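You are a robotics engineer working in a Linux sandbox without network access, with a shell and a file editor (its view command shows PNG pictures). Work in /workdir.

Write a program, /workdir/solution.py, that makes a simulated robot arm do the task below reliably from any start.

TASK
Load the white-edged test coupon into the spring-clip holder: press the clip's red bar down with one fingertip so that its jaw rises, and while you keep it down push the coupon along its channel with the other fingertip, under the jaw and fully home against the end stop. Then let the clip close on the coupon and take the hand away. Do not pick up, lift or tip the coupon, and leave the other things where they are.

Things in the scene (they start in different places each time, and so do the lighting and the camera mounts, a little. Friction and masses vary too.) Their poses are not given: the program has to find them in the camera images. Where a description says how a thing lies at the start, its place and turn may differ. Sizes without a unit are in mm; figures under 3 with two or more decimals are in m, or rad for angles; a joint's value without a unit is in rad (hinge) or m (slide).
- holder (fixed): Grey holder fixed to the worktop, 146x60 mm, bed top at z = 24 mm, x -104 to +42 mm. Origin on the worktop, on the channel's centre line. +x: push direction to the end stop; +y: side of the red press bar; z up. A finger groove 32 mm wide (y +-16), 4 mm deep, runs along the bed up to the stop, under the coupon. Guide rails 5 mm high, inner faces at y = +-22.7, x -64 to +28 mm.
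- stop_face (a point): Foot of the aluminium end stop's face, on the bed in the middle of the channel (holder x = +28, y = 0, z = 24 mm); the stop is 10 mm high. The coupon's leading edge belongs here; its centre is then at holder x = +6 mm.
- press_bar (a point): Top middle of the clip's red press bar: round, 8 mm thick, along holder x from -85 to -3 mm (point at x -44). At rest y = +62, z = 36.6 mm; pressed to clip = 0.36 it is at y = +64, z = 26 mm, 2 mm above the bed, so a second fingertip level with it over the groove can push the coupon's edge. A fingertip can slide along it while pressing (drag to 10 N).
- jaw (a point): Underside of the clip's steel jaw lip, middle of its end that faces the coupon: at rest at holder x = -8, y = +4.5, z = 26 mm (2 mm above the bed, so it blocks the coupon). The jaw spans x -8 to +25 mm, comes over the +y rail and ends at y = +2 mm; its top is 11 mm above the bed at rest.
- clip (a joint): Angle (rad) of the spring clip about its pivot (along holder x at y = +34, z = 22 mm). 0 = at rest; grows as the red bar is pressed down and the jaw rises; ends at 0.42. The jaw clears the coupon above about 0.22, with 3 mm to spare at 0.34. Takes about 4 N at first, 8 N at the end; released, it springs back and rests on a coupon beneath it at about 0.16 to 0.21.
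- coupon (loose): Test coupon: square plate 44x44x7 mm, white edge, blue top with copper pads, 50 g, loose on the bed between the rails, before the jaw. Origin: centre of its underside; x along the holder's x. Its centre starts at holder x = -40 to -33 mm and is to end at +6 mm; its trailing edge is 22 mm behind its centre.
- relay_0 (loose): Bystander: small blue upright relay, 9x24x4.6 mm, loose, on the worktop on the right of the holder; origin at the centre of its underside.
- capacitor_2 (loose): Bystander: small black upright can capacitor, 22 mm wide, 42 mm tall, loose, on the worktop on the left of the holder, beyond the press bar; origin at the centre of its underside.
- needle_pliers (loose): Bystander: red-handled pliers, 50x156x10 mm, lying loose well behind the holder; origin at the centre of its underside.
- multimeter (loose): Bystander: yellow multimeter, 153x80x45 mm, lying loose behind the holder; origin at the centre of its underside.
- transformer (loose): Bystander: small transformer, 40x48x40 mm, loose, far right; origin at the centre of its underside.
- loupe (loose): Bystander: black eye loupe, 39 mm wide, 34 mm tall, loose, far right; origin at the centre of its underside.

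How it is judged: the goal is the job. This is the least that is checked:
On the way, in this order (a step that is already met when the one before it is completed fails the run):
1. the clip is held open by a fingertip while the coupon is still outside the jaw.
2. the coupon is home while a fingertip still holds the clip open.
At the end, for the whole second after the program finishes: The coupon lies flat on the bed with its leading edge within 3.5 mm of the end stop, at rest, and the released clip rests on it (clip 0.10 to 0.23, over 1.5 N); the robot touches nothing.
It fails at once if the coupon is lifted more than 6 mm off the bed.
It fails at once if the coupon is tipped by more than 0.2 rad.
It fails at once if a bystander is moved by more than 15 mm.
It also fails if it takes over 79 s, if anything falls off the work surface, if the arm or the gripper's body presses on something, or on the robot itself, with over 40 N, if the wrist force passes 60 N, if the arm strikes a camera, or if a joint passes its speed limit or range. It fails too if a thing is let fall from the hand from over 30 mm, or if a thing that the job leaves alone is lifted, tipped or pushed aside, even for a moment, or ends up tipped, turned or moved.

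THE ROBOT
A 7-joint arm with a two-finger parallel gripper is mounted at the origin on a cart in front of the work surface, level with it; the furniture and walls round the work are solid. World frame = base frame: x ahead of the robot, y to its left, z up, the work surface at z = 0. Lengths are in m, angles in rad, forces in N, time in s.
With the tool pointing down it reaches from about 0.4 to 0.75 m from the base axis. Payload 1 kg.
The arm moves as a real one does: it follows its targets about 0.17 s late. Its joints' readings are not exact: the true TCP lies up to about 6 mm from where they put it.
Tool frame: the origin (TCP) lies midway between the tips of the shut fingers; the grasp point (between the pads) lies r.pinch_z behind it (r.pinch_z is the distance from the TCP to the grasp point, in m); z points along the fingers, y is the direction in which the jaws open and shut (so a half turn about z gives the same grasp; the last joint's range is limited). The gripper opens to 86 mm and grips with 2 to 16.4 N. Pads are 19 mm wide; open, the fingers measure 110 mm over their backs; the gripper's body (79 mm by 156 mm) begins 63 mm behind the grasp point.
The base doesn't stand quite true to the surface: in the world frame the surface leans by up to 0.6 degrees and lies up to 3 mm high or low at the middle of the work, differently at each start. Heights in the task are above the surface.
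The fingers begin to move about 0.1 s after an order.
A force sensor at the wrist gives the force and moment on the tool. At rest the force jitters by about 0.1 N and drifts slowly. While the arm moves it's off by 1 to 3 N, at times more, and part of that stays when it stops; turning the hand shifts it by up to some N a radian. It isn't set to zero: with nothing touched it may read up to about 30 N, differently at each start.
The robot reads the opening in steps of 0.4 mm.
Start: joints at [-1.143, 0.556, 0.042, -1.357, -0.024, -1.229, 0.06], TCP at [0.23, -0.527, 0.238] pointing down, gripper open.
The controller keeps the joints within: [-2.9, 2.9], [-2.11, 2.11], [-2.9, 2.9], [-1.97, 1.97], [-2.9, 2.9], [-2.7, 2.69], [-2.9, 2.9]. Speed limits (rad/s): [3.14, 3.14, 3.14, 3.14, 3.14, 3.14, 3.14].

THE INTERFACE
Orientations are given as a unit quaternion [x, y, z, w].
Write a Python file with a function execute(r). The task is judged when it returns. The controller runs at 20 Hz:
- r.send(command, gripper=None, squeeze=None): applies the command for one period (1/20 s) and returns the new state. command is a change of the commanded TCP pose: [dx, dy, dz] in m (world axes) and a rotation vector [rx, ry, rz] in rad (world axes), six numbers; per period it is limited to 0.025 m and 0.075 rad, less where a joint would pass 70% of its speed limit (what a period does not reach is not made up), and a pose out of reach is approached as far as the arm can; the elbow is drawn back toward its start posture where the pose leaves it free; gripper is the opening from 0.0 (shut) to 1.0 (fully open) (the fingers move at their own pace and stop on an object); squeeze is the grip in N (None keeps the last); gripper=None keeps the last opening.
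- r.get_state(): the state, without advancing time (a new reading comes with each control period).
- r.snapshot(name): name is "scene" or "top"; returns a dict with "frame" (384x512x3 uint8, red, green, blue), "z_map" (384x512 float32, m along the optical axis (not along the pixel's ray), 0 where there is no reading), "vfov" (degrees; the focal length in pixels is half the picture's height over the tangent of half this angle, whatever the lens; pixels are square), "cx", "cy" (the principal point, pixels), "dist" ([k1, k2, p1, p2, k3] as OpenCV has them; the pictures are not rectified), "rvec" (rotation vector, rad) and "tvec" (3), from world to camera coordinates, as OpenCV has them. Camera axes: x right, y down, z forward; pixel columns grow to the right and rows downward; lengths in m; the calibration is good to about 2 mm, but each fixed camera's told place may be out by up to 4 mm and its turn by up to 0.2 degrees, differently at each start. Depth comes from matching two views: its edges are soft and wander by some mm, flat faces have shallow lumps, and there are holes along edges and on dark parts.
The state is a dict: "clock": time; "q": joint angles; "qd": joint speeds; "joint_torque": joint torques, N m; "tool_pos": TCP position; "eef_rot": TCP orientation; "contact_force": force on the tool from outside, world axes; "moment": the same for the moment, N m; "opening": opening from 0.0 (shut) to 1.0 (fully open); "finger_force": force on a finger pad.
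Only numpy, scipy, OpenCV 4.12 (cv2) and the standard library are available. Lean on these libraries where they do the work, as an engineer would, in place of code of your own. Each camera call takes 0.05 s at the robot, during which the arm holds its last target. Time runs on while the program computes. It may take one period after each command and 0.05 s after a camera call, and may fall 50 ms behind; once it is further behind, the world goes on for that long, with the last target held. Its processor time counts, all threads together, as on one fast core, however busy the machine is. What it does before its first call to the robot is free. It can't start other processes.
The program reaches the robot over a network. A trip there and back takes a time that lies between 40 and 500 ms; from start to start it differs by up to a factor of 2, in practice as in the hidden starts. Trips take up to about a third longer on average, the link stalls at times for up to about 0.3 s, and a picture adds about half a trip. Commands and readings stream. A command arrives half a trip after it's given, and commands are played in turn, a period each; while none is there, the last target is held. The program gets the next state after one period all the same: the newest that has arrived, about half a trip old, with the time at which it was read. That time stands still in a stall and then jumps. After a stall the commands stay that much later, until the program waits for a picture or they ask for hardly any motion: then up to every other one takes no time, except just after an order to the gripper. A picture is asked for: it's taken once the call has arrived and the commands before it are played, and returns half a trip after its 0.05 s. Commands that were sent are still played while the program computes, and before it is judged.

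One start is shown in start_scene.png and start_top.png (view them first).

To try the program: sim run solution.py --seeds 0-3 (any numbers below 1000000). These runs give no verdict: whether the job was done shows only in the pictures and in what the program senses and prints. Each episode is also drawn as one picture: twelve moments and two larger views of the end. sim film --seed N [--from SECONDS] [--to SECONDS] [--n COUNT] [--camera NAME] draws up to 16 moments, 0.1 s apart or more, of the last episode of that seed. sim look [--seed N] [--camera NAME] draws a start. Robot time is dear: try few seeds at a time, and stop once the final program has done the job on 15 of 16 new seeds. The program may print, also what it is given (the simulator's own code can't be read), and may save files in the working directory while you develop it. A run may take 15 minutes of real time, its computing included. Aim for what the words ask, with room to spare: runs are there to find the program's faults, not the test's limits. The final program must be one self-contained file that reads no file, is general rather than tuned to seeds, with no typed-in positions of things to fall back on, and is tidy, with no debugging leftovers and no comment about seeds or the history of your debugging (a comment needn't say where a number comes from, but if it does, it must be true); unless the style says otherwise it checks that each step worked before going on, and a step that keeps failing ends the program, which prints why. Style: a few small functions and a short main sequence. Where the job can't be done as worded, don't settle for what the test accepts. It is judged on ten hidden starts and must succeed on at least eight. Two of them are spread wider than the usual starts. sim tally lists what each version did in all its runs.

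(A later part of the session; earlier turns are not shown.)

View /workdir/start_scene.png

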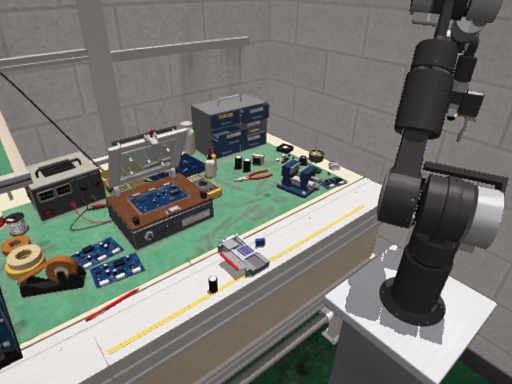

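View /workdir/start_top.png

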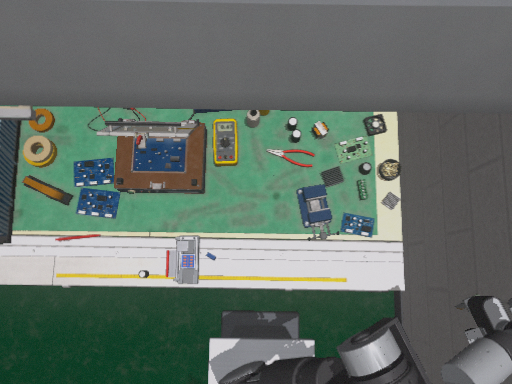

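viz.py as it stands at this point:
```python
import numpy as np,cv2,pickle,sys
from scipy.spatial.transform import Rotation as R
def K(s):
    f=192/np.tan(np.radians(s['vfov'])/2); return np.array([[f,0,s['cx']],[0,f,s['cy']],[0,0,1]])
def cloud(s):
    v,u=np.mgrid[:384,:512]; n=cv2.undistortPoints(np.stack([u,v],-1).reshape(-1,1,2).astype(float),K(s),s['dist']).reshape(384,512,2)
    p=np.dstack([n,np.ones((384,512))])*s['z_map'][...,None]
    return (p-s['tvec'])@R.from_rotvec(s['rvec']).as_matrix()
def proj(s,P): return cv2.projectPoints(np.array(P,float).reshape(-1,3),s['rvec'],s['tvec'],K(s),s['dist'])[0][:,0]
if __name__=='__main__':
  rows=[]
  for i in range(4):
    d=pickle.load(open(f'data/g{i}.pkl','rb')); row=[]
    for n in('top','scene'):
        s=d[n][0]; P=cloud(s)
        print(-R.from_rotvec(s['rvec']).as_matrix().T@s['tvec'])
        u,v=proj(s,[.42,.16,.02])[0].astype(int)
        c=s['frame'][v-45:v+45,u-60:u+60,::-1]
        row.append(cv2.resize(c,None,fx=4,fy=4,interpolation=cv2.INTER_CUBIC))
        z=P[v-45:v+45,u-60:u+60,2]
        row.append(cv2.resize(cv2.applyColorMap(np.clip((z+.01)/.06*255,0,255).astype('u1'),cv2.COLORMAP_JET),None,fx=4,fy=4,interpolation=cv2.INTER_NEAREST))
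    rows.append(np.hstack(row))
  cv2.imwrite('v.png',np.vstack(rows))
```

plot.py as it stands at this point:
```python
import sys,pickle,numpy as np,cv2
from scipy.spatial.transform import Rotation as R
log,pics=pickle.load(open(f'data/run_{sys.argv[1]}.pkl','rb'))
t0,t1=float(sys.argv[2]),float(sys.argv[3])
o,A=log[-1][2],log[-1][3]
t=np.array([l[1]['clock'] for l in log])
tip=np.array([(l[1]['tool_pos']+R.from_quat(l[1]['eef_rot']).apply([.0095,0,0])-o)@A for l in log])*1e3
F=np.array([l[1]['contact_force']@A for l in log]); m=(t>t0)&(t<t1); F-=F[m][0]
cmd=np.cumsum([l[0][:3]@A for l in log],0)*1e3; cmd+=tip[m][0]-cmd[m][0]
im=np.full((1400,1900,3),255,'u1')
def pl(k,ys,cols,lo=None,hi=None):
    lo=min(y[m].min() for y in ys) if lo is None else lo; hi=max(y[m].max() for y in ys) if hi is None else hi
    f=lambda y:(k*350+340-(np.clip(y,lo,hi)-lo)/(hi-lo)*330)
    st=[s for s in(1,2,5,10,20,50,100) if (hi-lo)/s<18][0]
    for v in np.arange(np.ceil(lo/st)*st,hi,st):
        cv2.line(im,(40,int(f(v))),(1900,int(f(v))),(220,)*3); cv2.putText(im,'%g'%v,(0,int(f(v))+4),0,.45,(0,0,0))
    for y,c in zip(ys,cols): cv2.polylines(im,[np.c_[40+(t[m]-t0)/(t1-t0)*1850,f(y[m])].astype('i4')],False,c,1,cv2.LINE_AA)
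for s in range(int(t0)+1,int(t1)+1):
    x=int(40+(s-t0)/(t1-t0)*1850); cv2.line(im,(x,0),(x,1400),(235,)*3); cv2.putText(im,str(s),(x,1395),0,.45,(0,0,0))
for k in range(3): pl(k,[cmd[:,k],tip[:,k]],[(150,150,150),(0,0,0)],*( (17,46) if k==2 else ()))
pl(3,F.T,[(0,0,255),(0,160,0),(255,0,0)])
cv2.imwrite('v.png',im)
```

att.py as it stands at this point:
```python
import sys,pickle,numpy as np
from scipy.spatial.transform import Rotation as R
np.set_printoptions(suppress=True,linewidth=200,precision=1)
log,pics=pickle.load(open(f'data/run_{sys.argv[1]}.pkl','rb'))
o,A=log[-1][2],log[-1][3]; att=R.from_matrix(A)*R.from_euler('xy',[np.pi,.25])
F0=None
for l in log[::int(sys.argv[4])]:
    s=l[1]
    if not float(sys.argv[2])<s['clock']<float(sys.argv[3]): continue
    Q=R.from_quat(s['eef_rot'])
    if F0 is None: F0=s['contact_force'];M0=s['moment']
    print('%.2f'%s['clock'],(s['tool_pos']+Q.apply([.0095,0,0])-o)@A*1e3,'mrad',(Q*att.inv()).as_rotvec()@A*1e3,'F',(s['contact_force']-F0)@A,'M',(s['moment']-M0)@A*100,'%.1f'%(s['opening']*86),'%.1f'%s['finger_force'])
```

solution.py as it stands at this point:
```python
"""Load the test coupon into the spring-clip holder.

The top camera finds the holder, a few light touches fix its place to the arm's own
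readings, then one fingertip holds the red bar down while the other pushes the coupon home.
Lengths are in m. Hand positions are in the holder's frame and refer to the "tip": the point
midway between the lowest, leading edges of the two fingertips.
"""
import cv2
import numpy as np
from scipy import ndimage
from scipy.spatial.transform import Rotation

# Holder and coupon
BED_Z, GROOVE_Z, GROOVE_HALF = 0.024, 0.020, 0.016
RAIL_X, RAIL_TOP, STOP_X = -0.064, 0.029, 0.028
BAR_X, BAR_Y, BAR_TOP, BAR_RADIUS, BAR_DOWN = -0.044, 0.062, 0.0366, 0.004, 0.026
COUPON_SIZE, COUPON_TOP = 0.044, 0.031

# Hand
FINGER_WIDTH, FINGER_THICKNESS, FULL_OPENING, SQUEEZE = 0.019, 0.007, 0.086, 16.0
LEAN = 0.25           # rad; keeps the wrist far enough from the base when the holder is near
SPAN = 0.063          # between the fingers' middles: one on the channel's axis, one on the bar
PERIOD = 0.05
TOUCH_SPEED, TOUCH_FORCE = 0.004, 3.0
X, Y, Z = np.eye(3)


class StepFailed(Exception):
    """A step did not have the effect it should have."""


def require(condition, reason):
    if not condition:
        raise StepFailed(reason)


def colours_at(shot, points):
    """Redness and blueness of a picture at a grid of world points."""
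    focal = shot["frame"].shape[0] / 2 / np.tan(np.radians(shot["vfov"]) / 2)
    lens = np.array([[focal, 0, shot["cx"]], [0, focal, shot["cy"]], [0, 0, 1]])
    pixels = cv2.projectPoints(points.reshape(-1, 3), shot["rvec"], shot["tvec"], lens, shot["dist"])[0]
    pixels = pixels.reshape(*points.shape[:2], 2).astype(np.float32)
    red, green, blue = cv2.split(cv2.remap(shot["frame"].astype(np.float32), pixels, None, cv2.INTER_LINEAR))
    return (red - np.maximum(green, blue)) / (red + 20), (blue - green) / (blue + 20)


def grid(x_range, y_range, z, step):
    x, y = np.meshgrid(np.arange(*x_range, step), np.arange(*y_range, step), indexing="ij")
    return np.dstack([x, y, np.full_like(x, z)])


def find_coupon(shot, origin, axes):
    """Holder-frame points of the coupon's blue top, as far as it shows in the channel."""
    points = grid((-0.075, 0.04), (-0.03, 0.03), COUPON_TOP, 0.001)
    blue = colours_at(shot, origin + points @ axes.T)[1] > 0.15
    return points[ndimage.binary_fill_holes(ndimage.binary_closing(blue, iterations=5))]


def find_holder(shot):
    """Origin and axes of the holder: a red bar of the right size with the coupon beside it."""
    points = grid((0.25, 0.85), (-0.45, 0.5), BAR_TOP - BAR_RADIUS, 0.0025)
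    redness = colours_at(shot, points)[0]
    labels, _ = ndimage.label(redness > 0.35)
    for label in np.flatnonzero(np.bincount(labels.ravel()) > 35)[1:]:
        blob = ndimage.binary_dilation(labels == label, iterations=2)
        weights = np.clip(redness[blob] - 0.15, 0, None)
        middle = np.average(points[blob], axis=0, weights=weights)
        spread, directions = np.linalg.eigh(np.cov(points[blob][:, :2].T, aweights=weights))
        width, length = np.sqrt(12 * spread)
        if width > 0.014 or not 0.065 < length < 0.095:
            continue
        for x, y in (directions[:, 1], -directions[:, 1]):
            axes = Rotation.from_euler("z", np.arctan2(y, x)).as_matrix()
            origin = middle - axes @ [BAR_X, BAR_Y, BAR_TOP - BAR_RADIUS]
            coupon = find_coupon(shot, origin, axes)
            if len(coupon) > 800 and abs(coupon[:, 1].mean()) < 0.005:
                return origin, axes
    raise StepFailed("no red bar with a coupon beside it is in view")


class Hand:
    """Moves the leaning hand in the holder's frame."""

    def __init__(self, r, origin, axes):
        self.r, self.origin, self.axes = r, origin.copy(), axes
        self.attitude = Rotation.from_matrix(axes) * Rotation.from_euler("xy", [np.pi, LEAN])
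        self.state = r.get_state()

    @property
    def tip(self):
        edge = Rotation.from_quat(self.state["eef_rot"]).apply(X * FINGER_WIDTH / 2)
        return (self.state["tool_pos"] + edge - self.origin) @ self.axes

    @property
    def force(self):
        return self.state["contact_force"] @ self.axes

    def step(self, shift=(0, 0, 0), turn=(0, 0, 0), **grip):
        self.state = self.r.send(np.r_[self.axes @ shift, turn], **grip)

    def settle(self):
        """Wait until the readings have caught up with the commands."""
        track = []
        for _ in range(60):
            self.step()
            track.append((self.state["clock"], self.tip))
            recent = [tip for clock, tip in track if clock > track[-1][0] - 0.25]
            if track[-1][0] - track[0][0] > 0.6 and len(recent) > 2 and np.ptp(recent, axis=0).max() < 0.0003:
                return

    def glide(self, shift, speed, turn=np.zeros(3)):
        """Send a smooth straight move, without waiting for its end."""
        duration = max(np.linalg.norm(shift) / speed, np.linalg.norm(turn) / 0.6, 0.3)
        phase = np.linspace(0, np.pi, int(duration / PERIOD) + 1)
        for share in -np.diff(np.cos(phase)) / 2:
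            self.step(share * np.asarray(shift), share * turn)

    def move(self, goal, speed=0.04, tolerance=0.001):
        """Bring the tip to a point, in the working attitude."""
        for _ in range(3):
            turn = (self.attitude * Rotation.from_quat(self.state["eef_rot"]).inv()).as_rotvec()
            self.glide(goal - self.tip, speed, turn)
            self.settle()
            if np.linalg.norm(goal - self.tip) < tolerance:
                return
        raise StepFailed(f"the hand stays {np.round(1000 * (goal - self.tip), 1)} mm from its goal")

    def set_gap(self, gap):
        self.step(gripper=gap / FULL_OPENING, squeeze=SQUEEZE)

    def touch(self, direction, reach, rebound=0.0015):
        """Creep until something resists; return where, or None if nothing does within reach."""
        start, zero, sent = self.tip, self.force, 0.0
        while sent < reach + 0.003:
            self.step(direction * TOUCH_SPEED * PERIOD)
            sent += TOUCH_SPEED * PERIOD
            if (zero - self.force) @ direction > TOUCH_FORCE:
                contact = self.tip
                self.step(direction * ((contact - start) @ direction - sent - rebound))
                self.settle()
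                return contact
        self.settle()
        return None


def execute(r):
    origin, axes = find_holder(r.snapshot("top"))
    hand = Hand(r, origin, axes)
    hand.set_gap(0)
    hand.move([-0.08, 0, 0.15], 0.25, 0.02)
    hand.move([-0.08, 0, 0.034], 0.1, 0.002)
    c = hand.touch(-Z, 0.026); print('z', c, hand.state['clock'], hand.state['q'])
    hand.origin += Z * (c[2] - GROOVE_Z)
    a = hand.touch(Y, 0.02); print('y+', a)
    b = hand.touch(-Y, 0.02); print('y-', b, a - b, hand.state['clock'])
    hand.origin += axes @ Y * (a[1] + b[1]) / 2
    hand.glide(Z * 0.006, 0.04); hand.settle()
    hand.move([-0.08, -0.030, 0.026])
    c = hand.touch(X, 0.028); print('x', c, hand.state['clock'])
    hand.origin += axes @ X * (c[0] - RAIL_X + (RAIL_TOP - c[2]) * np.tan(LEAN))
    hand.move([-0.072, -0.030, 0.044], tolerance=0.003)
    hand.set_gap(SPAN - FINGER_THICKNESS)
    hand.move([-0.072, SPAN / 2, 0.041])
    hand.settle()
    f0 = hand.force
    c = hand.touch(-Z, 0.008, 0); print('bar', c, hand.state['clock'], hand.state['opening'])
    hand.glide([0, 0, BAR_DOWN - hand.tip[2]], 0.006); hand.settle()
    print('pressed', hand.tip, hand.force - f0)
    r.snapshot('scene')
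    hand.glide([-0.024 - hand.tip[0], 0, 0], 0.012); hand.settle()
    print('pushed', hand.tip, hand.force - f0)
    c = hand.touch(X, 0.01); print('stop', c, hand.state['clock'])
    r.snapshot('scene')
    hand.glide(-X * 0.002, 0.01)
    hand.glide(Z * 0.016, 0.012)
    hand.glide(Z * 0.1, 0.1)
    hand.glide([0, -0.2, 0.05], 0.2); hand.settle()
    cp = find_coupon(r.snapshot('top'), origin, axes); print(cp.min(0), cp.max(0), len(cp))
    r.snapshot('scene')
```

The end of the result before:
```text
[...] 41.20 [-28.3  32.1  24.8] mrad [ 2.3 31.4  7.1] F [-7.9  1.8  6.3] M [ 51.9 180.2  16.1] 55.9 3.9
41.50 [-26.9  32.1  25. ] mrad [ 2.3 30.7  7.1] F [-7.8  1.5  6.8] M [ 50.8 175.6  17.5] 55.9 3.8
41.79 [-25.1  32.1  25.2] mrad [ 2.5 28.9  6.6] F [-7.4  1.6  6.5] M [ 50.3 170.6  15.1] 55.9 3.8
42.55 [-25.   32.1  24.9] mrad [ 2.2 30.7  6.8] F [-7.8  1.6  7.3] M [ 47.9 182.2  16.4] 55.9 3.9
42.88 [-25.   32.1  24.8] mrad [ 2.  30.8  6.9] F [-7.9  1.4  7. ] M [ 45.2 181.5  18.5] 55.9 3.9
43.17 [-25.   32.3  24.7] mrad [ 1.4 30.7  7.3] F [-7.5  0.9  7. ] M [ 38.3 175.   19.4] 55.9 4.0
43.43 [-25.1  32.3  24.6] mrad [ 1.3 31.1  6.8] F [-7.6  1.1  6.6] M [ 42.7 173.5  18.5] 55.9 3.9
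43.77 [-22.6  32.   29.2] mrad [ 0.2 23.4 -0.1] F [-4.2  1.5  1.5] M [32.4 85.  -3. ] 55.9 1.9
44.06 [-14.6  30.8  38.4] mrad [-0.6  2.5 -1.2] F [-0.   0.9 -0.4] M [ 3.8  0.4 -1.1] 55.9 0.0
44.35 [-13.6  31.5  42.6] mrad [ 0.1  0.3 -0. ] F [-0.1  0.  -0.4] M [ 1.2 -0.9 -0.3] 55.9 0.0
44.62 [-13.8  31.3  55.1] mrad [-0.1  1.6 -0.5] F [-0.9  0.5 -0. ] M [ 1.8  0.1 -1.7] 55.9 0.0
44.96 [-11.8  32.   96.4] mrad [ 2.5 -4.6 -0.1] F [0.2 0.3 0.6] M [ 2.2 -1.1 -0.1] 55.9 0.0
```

```bash
cd /workdir; python3 - <<'E'
s=open('solution.py').read()
s=s[:s.index('class Hand')]
s=s.replace('TOUCH_SPEED, TOUCH_FORCE = 0.004, 3.0','TOUCH_SPEED, TOUCH_FORCE = 0.005, 2.5\nTRIM_GAIN = 1.0       # 1/s; the arm yields under load, so creeping moves steer by the measured tip')
s+='''class Hand:
    """Moves the leaning hand in the holder's frame."""

    def __init__(self, r, origin, axes):
        self.r, self.origin, self.axes = r, origin.copy(), axes
        self.attitude = Rotation.from_matrix(axes) * Rotation.from_euler("xy", [np.pi, LEAN])
        self.state = r.get_state()
        self.target = self.tip

    @property
    def tip(self):
        edge = Rotation.from_quat(self.state["eef_rot"]).apply(X * FINGER_WIDTH / 2)
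        return (self.state["tool_pos"] + edge - self.origin) @ self.axes

    @property
    def force(self):
        return self.state["contact_force"] @ self.axes

    def shift_frame(self, shift):
        self.origin += self.axes @ shift
        self.target = self.target - shift

    def step(self, shift=np.zeros(3), turn=np.zeros(3), **grip):
        self.state = self.r.send(np.r_[self.axes @ shift, turn], **grip)
        self.target = self.target + shift

    def settle(self):
        """Wait until the readings have caught up with the commands."""
        track = []
        for _ in range(60):
            self.step()
            now = self.state["clock"]
            track.append((now, self.tip))
            recent = [tip for clock, tip in track if clock > now - 0.25]
            if now - track[0][0] > 0.7 and np.ptp(recent, axis=0).max() < 0.0003:
                return

    def glide(self, goal, speed=0.05, turn=np.zeros(3)):
        """Send a smooth straight move, without waiting for the arm to follow."""
        shift = goal - self.target
        duration = max(np.linalg.norm(shift) / speed, np.linalg.norm(turn) / 0.6, 0.3)
        phase = np.linspace(0, np.pi, int(duration / PERIOD) + 1)
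        for share in -np.diff(np.cos(phase)) / 2:
            self.step(share * shift, share * turn)

    def move(self, goal, speed=0.05, tolerance=0.001):
        """Bring the tip to a point in free space, in the working attitude."""
        for _ in range(4):
            turn = (self.attitude * Rotation.from_quat(self.state["eef_rot"]).inv()).as_rotvec()
            self.glide(goal, speed, turn if np.linalg.norm(turn) > 0.01 else np.zeros(3))
            self.settle()
            if np.linalg.norm(goal - self.tip) < tolerance:
                return
            self.target = self.tip
        raise StepFailed(f"the hand stays {np.round(1000 * (goal - self.tip), 1)} mm from its goal")

    def creep(self, point, direction, speed):
        """Advance for one period along the line through a point, steering back onto it."""
        error = point - self.tip
        self.step((direction * speed + TRIM_GAIN * (error - direction * (error @ direction))) * PERIOD)

    def touch(self, direction, reach):
        """Creep until something resists, and return where the tip was then."""
        start, zero = self.tip, self.force
        while (zero - self.force) @ direction < TOUCH_FORCE:
            require((self.target - start) @ direction < reach + 0.008, "nothing was there to touch")
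            self.creep(start, direction, TOUCH_SPEED)
        return self.tip
'''
open('base.py','w').write(s)
open('exp.py','w').write(s+'''
def execute(r):
    np.set_printoptions(suppress=True,precision=2)
    origin, axes = find_holder(r.snapshot("top"))
    hand = Hand(r, origin, axes)
    hand.step(gripper=0,squeeze=SQUEEZE)
    def T(n,d,reach):
        c=hand.touch(d,reach); print(n,c*1e3,hand.state['clock'],hand.state['opening']*86); return c
    hand.move([-0.04, -0.05, 0.15], 0.25, 0.02)
    hand.move([-0.07, -0.05, 0.014], 0.1, 0.003)
    c=T('z',-Z,.026); hand.shift_frame(Z*c[2])
    hand.move([-0.07,-0.05,0.012],tolerance=.003)
    c=T('y',Y,.026); hand.shift_frame(Y*(c[1]+.037))
    hand.glide([-0.07,-0.045,0.012]); hand.glide([-0.08,-0.045,0.034]); hand.move([-0.08,0,0.028],tolerance=.002)
    c=T('groove',-Z,.02)
    hand.glide([-.08,0,.03]); hand.settle(); hand.move([-.08,0,c[2]+.0015])
    a=T('y+',Y,.02); hand.move([-.08,0,c[2]+.0015]); b=T('y-',-Y,.02)
    hand.glide([-.08,0,c[2]+.002]); hand.glide([-.072,0,.045])
    hand.step(gripper=.056/.086)
    for dy in (-.006,-.003,0,.003,.006):
        hand.move([-.072,.031+dy,.042]); T('bar %g'%dy,-Z,.015); hand.glide([-.072,.031+dy,.044])
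    hand.glide([-.072,0,.08]); 
    hand.glide((np.array([.40,-.03,.05])-hand.origin)@axes,.1)
    for x in (.36,.33):
        g=(np.array([x,-.03,.04])-hand.origin)@axes; hand.glide(g); hand.settle(); print(x,(hand.tip-g)*1e3,hand.state['q'],(hand.attitude * Rotation.from_quat(hand.state["eef_rot"]).inv()).as_rotvec())
'''+open('shim.py').read())
E
sim run exp.py --seeds 0; python3 - <<'E'
from viz import *
s=pickle.load(open('/workdir/data/g0.pkl','rb'))['top'][0]; P=cloud(s)
for x in np.arange(.56,.84,.03):
    print('%.2f'%x,[int(1e3*np.percentile(P[(abs(P[...,0]-x)<.015)&(abs(P[...,1]-y)<.015)&(s['z_map']>0)][:,2].tolist()+[0],90)) for y in np.arange(.36,-.28,-.03)])
E
```

```text
seed 0: ran (54.66 s)
  peaks (forces smoothed over 0.04 s; joint_speed as a share of its limit): {'wrist_N': 14.41, 'joint_speed': 0.26}
  printed:
    z [-69.46 -49.66   2.8 ] 10.3167 0.3609305588028992
    y [-69.87 -42.46  11.76] 14.1583 0.3609305588028992
    groove [-79.42  -0.3   20.26] 18.7667 0.3609305588028992
    y+ [-79.22   9.28  22.19] 24.3833 0.3609305588028992
    y- [-79.92  -6.06  21.85] 28.2667 0.3609305588028992
    bar -0.006 [-71.54  23.78  32.14] 33.0667 55.94423661444937
    bar -0.003 [-72.56  27.51  33.03] 37.0167 55.94423661444937
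    bar 0 [-71.54  31.58  35.61] 40.4167 55.94423661444937
    bar 0.003 [-71.55  32.88  35.  ] 44.0083 55.94423661444937
    bar 0.006 [-71.42  35.83  35.33] 47.4167 55.94423661444937
    0.36 [0.56 0.26 0.26] [ 0.09  0.68 -0.23 -1.96  0.3  -0.79  0.04] [-0.  0. -0.]
    0.33 [0.8  0.29 0.2 ] [ 0.27  0.77 -0.51 -1.96  0.56 -0.82 -0.23] [ 0.  0. -0.]
    log id 50724
seed 0 drawn, picture: /workdir/pics/film_23_0.png
1 run
0.56 [5, 5, 4, 4, 4, 1089, 1089, 1089, 1089, 1089, 1091, 1089, 1089, 1089, 1088, 4, 84, 87, 51, 26, 6, 4]
0.59 [79, 89, 83, 79, 78, 86, 63, 6, 29, 32, 33, 33, 6, 15, 5, 10, 93, 95, 93, 15, 5, 6]
0.62 [84, 84, 85, 85, 85, 95, 71, 3, 5, 37, 36, 27, 7, 16, 4, 5, 27, 67, 84, 14, 4, 6]
0.65 [85, 263, 86, 88, 86, 86, 70, 7, 8, 27, 28, 24, 4, 8, 7, 5, 6, 7, 11, 15, 18, 5]
0.68 [90, 301, 88, 91, 83, 84, 66, 28, 35, 21, 3, 3, 8, 11, 11, 9, 10, 7, 9, 18, 18, 4]
0.71 [271, 278, 271, 271, 273, 272, 84, 36, 38, 36, 6, 5, 11, 16, 12, 7, 10, 8, 7, 4, 6, 8]
0.74 [107, 116, 101, 96, 102, 86, 79, 36, 41, 35, 7, 6, 11, 9, 8, 2, 6, 5, 26, 16, 4, 11]
0.77 [0, 0, 0, 0, 0, 98, 75, 48, 46, 38, 6, 6, 40, 11, 8, 48, 45, 6, 48, 44, 9, 9]
0.80 [0, 0, 0, 0, 0, 0, 23, 35, 0, 29, 16, 29, 21, 22, 21, 33, 34, 25, 5, 38, 18, 26]
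0.83 [0, 0, 0, 0, 0, 0, 0, 0, 0, 0, 0, 0, 0, 0, 0, 0, 0, 0, 0, 0, 0, 0]
```

```bash
cd /workdir; python3 plot.py 50724 29.5 49; python3 att.py 50724 35.8 37.4 1;echo; python3 att.py 50724 39.7 40.8 1; echo;  python3 att.py 50724 46.7 47.8 1
```

View /workdir/v.png

```text
35.85 [-70.1  28.7  39.9] mrad [ 0.7 -4.4 -0.4] F [0. 0. 0.] M [0. 0. 0.] 55.9 0.0
35.88 [-70.1  28.7  39.6] mrad [ 0.5 -4.4 -0.5] F [ 0.1 -0.3  0.2] M [-0.9 -0.8 -0.4] 55.9 0.0
35.93 [-70.3  28.9  39.1] mrad [ 0.5 -3.7 -0.2] F [-0.1 -0.2  0.3] M [-1.5  0.1 -0.2] 55.9 0.0
36.01 [-70.3  29.3  38.5] mrad [ 1.  -3.5  0.2] F [0.3 0.2 0.4] M [ 0.5 -0.2 -1.1] 55.9 0.0
36.06 [-70.3  29.2  38.1] mrad [ 1.1 -3.5  0.6] F [0.5 0.4 0.5] M [ 1.  -1.4 -1.5] 55.9 0.0
36.11 [-70.7  28.8  37.7] mrad [ 0.5 -2.5  0.6] F [ 0.2 -0.   0.3] M [-0.2 -1.  -1.4] 55.9 0.0
36.16 [-71.2  28.4  37.3] mrad [ 0.  -1.7  0.6] F [0.1 0.1 0.1] M [ 0.7 -0.2 -1. ] 55.9 0.0
36.17 [-71.2  28.4  37.2] mrad [-0.  -1.6  0.6] F [0.4 0.2 0.2] M [ 0.9 -1.3 -1.9] 55.9 0.0
36.22 [-71.4  28.3  36.9] mrad [-0.1 -1.4  0.7] F [0.4 0.1 0.2] M [ 2.6 -1.9 -1.8] 55.9 0.0
36.27 [-71.5  28.2  36.6] mrad [-0.1 -1.4  0.9] F [0.4 0.2 0.3] M [ 1.5 -1.7 -1.5] 55.9 0.1
36.32 [-71.6  28.1  36.3] mrad [-0.2 -1.2  1. ] F [0.6 0.3 0.2] M [ 2.5 -1.8 -1.6] 55.9 0.1
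36.38 [-71.9  27.8  36. ] mrad [-0.5 -0.9  1.1] F [0.3 0.1 0. ] M [ 0.2 -0.6 -1. ] 55.9 0.1
36.43 [-72.   27.7  35.7] mrad [-0.6 -0.8  1.2] F [0.3 0.1 0.1] M [ 0.8 -0.2 -1.2] 55.9 0.1
36.48 [-72.1  27.7  35.4] mrad [-0.6 -0.8  1.5] F [0.5 0.2 0.2] M [ 1.1 -0.3 -1. ] 55.9 0.1
36.53 [-72.1  27.6  35.2] mrad [-0.7 -0.8  1.6] F [0.8 0.3 0.3] M [ 0.8 -0.5 -1.4] 55.9 0.1
36.62 [-72.4  27.3  34.7] mrad [-1.2 -0.4  1.7] F [0.1 0.1 0.8] M [-2.1  2.4 -0.7] 55.9 0.3
36.66 [-72.4  27.3  34.6] mrad [-1.  -0.4  1.2] F [ 0.3 -0.2  0.6] M [-3.3  2.2  0. ] 55.9 0.4
36.70 [-72.4  27.4  34.4] mrad [-0.7 -0.3  0.8] F [ 0.2 -0.2  0.9] M [-3.2  2.2  0.3] 55.9 0.4
36.75 [-72.5  27.5  34.2] mrad [-0.6 -0.3  0.9] F [ 0.1 -0.3  0.8] M [-3.5  2.   0.4] 55.9 0.4
36.79 [-72.5  27.6  34. ] mrad [-0.4 -0.3  0.8] F [ 0.3 -0.1  0.9] M [-3.3  1.7 -0.2] 55.9 0.5
36.84 [-72.5  27.6  33.7] mrad [-0.4 -0.2  0.7] F [ 0.4 -0.4  1.1] M [-2.8  1.9 -0.4] 55.9 0.5
36.92 [-72.6  27.6  33.3] mrad [-0.4 -0.1  0.5] F [0.7 0.2 1.1] M [-9.3 -0.6  0.6] 55.9 0.9
36.97 [-72.6  27.5  33.2] mrad [-0.6  0.1  0.5] F [ 0.3 -0.3  1.9] M [-5.   6.2  1.3] 55.9 1.2
37.02 [-72.6  27.5  33. ] mrad [-0.6  0.1  0.5] F [ 0.4 -0.2  2.6] M [-2.3 11.2  1.3] 55.9 1.6
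37.05 [-72.6  27.6  32.9] mrad [-0.6  0.1  0.9] F [ 0.4 -0.6  3.2] M [-2.8 13.4  1.3] 55.9 1.9
37.06 [-72.6  27.6  32.9] mrad [-0.5  0.1  1.2] F [ 0.4 -0.5  3.3] M [-3.3 14.4  2.2] 55.9 2.0
37.11 [-72.6  27.6  32.8] mrad [-0.3  0.3  0.6] F [ 0.2 -0.8  4.2] M [-0.5 20.6  2.5] 55.9 2.4
37.16 [-72.5  27.7  32.6] mrad [-0.1  0.3  0.4] F [-0.  -0.5  4.7] M [ 1.8 24.8  2.9] 55.9 2.5
37.21 [-72.6  27.8  32.3] mrad [-0.2  0.2  0.8] F [ 0.5 -1.   4.5] M [-4.7 19.   3.1] 55.9 2.5
37.25 [-72.6  27.9  32. ] mrad [-0.1  0.3  0.9] F [ 0.4 -1.   4.7] M [-2.6 20.2  2.9] 55.9 2.6
37.29 [-72.6  28.   31.9] mrad [-0.   0.3  0.9] F [ 0.4 -0.9  4.8] M [-0.8 20.7  3. ] 55.9 2.6
37.34 [-72.6  28.1  31.6] mrad [-0.1  0.2  1. ] F [ 0.5 -0.8  5. ] M [-3.1 18.5  2.6] 55.9 2.6

39.71 [-70.3  32.   40.2] mrad [ 1.2 -4.1  0.1] F [0. 0. 0.] M [0. 0. 0.] 55.9 0.0
39.76 [-70.   31.9  39.8] mrad [ 1.  -4.4 -0.4] F [-0.1 -0.2  0.2] M [ 1.7 -1.1 -0.3] 55.9 0.0
39.80 [-69.9  31.6  39.4] mrad [ 0.7 -4.2 -1.1] F [-0.4 -0.1 -0.1] M [ 0.4 -1.3 -0.5] 55.9 0.0
39.84 [-69.9  31.4  39. ] mrad [ 0.4 -3.8 -1.2] F [-0.1 -0.1  0.2] M [-1.9 -0.9  1.1] 55.9 0.0
39.89 [-69.9  31.7  38.6] mrad [ 0.9 -3.8 -1.1] F [0.1 0.  0.3] M [ 0.5 -1.1 -0.3] 55.9 0.0
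39.94 [-70.3  31.9  38.2] mrad [ 0.9 -3.1 -0.7] F [ 0.2  0.4 -0.1] M [ 1.1 -1.4  0.1] 55.9 0.0
39.99 [-71.   31.7  37.7] mrad [ 0.3 -1.8 -0.4] F [-0.   0.3 -0.1] M [ 0.1 -0.9 -0.5] 55.9 0.0
40.06 [-71.3  31.4  37.2] mrad [-0.  -1.3 -0.7] F [-0.1  0.2 -0.2] M [ 1.6 -1.3 -1. ] 55.9 0.0
40.11 [-71.3  31.3  36.9] mrad [ 0.  -1.4 -0.8] F [-0.   0.1  0.2] M [ 5.  -2.4 -2.2] 55.9 0.2
40.16 [-71.4  31.4  36.7] mrad [ 0.2 -1.6 -0.7] F [0.  0.3 0.5] M [ 6.6 -2.6 -2.1] 55.9 0.3
40.20 [-71.4  31.4  36.5] mrad [ 0.4 -1.7 -0.2] F [0.3 0.5 0.9] M [ 8.3 -3.7 -1.9] 55.9 0.4
40.25 [-71.4  31.5  36.3] mrad [ 0.6 -1.9 -0. ] F [0.2 0.3 1.3] M [10.6 -3.1 -3.7] 55.9 0.6
40.31 [-71.5  31.5  36.1] mrad [ 0.7 -2.   0.2] F [0.4 0.6 1.5] M [14.5 -3.4 -4.3] 55.9 0.8
40.36 [-71.5  31.6  35.9] mrad [ 0.9 -2.1  0.4] F [0.6 0.7 2. ] M [18.3 -3.4 -4.9] 55.9 1.0
40.42 [-71.5  31.6  35.6] mrad [ 1.  -2.3  0.6] F [0.5 0.8 2.6] M [22.4 -3.6 -5.2] 55.9 1.3
40.47 [-71.6  31.6  35.4] mrad [ 1.1 -2.4  0.7] F [0.7 1.2 2.9] M [27.7 -2.9 -6.8] 55.9 1.5
40.49 [-71.6  31.6  35.3] mrad [ 1.1 -2.4  0.8] F [0.9 1.1 3.2] M [28.5 -2.3 -7.2] 55.9 1.6
40.54 [-71.7  31.7  35. ] mrad [ 1.2 -2.5  0.9] F [0.8 1.1 3.8] M [31.7 -3.  -7.6] 55.9 1.8
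40.59 [-71.7  31.7  34.8] mrad [ 1.2 -2.5  1.1] F [0.8 1.4 4.1] M [36.  -2.4 -8.3] 55.9 2.0
40.62 [-71.7  31.7  34.7] mrad [ 1.3 -2.5  1.1] F [0.8 1.5 4.4] M [37.7 -1.8 -8.6] 55.9 2.2
40.67 [-71.7  31.8  34.5] mrad [ 1.4 -2.6  1.3] F [0.9 1.5 4.9] M [42.   0.3 -9.7] 55.9 2.3
40.74 [-71.7  31.9  34.1] mrad [ 1.5 -2.8  1.5] F [0.9 1.5 5.2] M [43.1  0.4 -9.4] 55.9 2.4

46.75 [-69.8  38.2  39.4] mrad [ 2.5 -3.6 -0.5] F [0. 0. 0.] M [0. 0. 0.] 55.9 0.0
46.82 [-69.9  37.8  38.7] mrad [ 2.  -3.2 -1. ] F [ 0.1 -0.   0. ] M [ 0.7 -0.9 -0.2] 55.9 0.0
46.87 [-70.4  37.2  38.2] mrad [ 1.3 -2.  -0.6] F [ 0.   0.4 -0.2] M [0.  0.8 0.4] 55.9 0.0
46.91 [-70.7  36.9  37.8] mrad [ 0.9 -1.4 -0.5] F [-0.1  0.2  0.1] M [-0.9  0.4  1. ] 55.9 0.0
46.96 [-70.9  36.6  37.5] mrad [ 0.6 -1.1 -0.4] F [-0.   0.1 -0.1] M [0.2 0.6 0.2] 55.9 0.0
46.98 [-70.9  36.5  37.3] mrad [ 0.5 -1.  -0.3] F [-0.   0.3 -0.2] M [0.3 0.4 0.4] 55.9 0.0
47.02 [-71.   36.3  37.1] mrad [ 0.4 -0.9 -0.2] F [-0.1 -0.1 -0.1] M [1.  0.6 0.5] 55.9 0.0
47.07 [-71.2  36.1  36.8] mrad [ 0.2 -0.6 -0.1] F [-0.1 -0.1 -0. ] M [0.2 0.6 0.9] 55.9 0.0
47.10 [-71.3  36.   36.6] mrad [ 0.2 -0.5  0.1] F [-0.   0.2  0.2] M [1.  0.2 0.7] 55.9 0.0
47.22 [-71.4  35.7  35.9] mrad [ 0.1 -0.5  0.2] F [ 0.1  0.4 -0.1] M [ 3.  -0.2 -0.4] 55.9 0.1
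47.27 [-71.4  35.8  35.8] mrad [ 0.3 -0.7  0.4] F [0.1 0.3 0.7] M [5.  2.1 0.4] 55.9 0.3
47.32 [-71.4  35.8  35.6] mrad [ 0.4 -0.8  0.5] F [0.1 0.4 1.3] M [ 7.8  3.3 -1.1] 55.9 0.6
47.37 [-71.4  35.8  35.5] mrad [ 0.6 -0.9  0.7] F [0.2 0.2 2.1] M [ 9.7  6.6 -0.3] 55.9 1.0
47.42 [-71.4  35.8  35.3] mrad [ 0.7 -1.   0.9] F [0.2 0.4 3. ] M [12.6 10.7 -0.5] 55.9 1.4
47.47 [-71.4  35.8  35.2] mrad [ 0.8 -1.   1. ] F [-0.   0.2  3.7] M [13.9 14.8 -1. ] 55.9 1.8
47.50 [-71.4  35.8  35.1] mrad [ 0.8 -1.   1. ] F [0.  0.2 4.2] M [16.3 17.2 -0.7] 55.9 2.1
47.55 [-71.4  35.9  34.9] mrad [ 1.  -1.1  1. ] F [0.  0.5 4.4] M [19.4 19.  -1.1] 55.9 2.2
47.58 [-71.4  36.   34.7] mrad [ 1.1 -1.2  1.1] F [0.1 0.2 4.7] M [21.7 17.8 -1.7] 55.9 2.3
47.63 [-71.4  36.1  34.4] mrad [ 1.2 -1.2  1.2] F [0.  0.4 4.4] M [22.4 18.3 -1.3] 55.9 2.3
47.72 [-71.4  36.3  34.1] mrad [ 1.4 -1.4  1.3] F [-0.   0.7  4.8] M [24.  20.8 -2.3] 55.9 2.4
47.77 [-71.4  36.4  33.8] mrad [ 1.4 -1.3  1.4] F [0.  0.6 4.7] M [25.4 19.4 -3. ] 55.9 2.4
```

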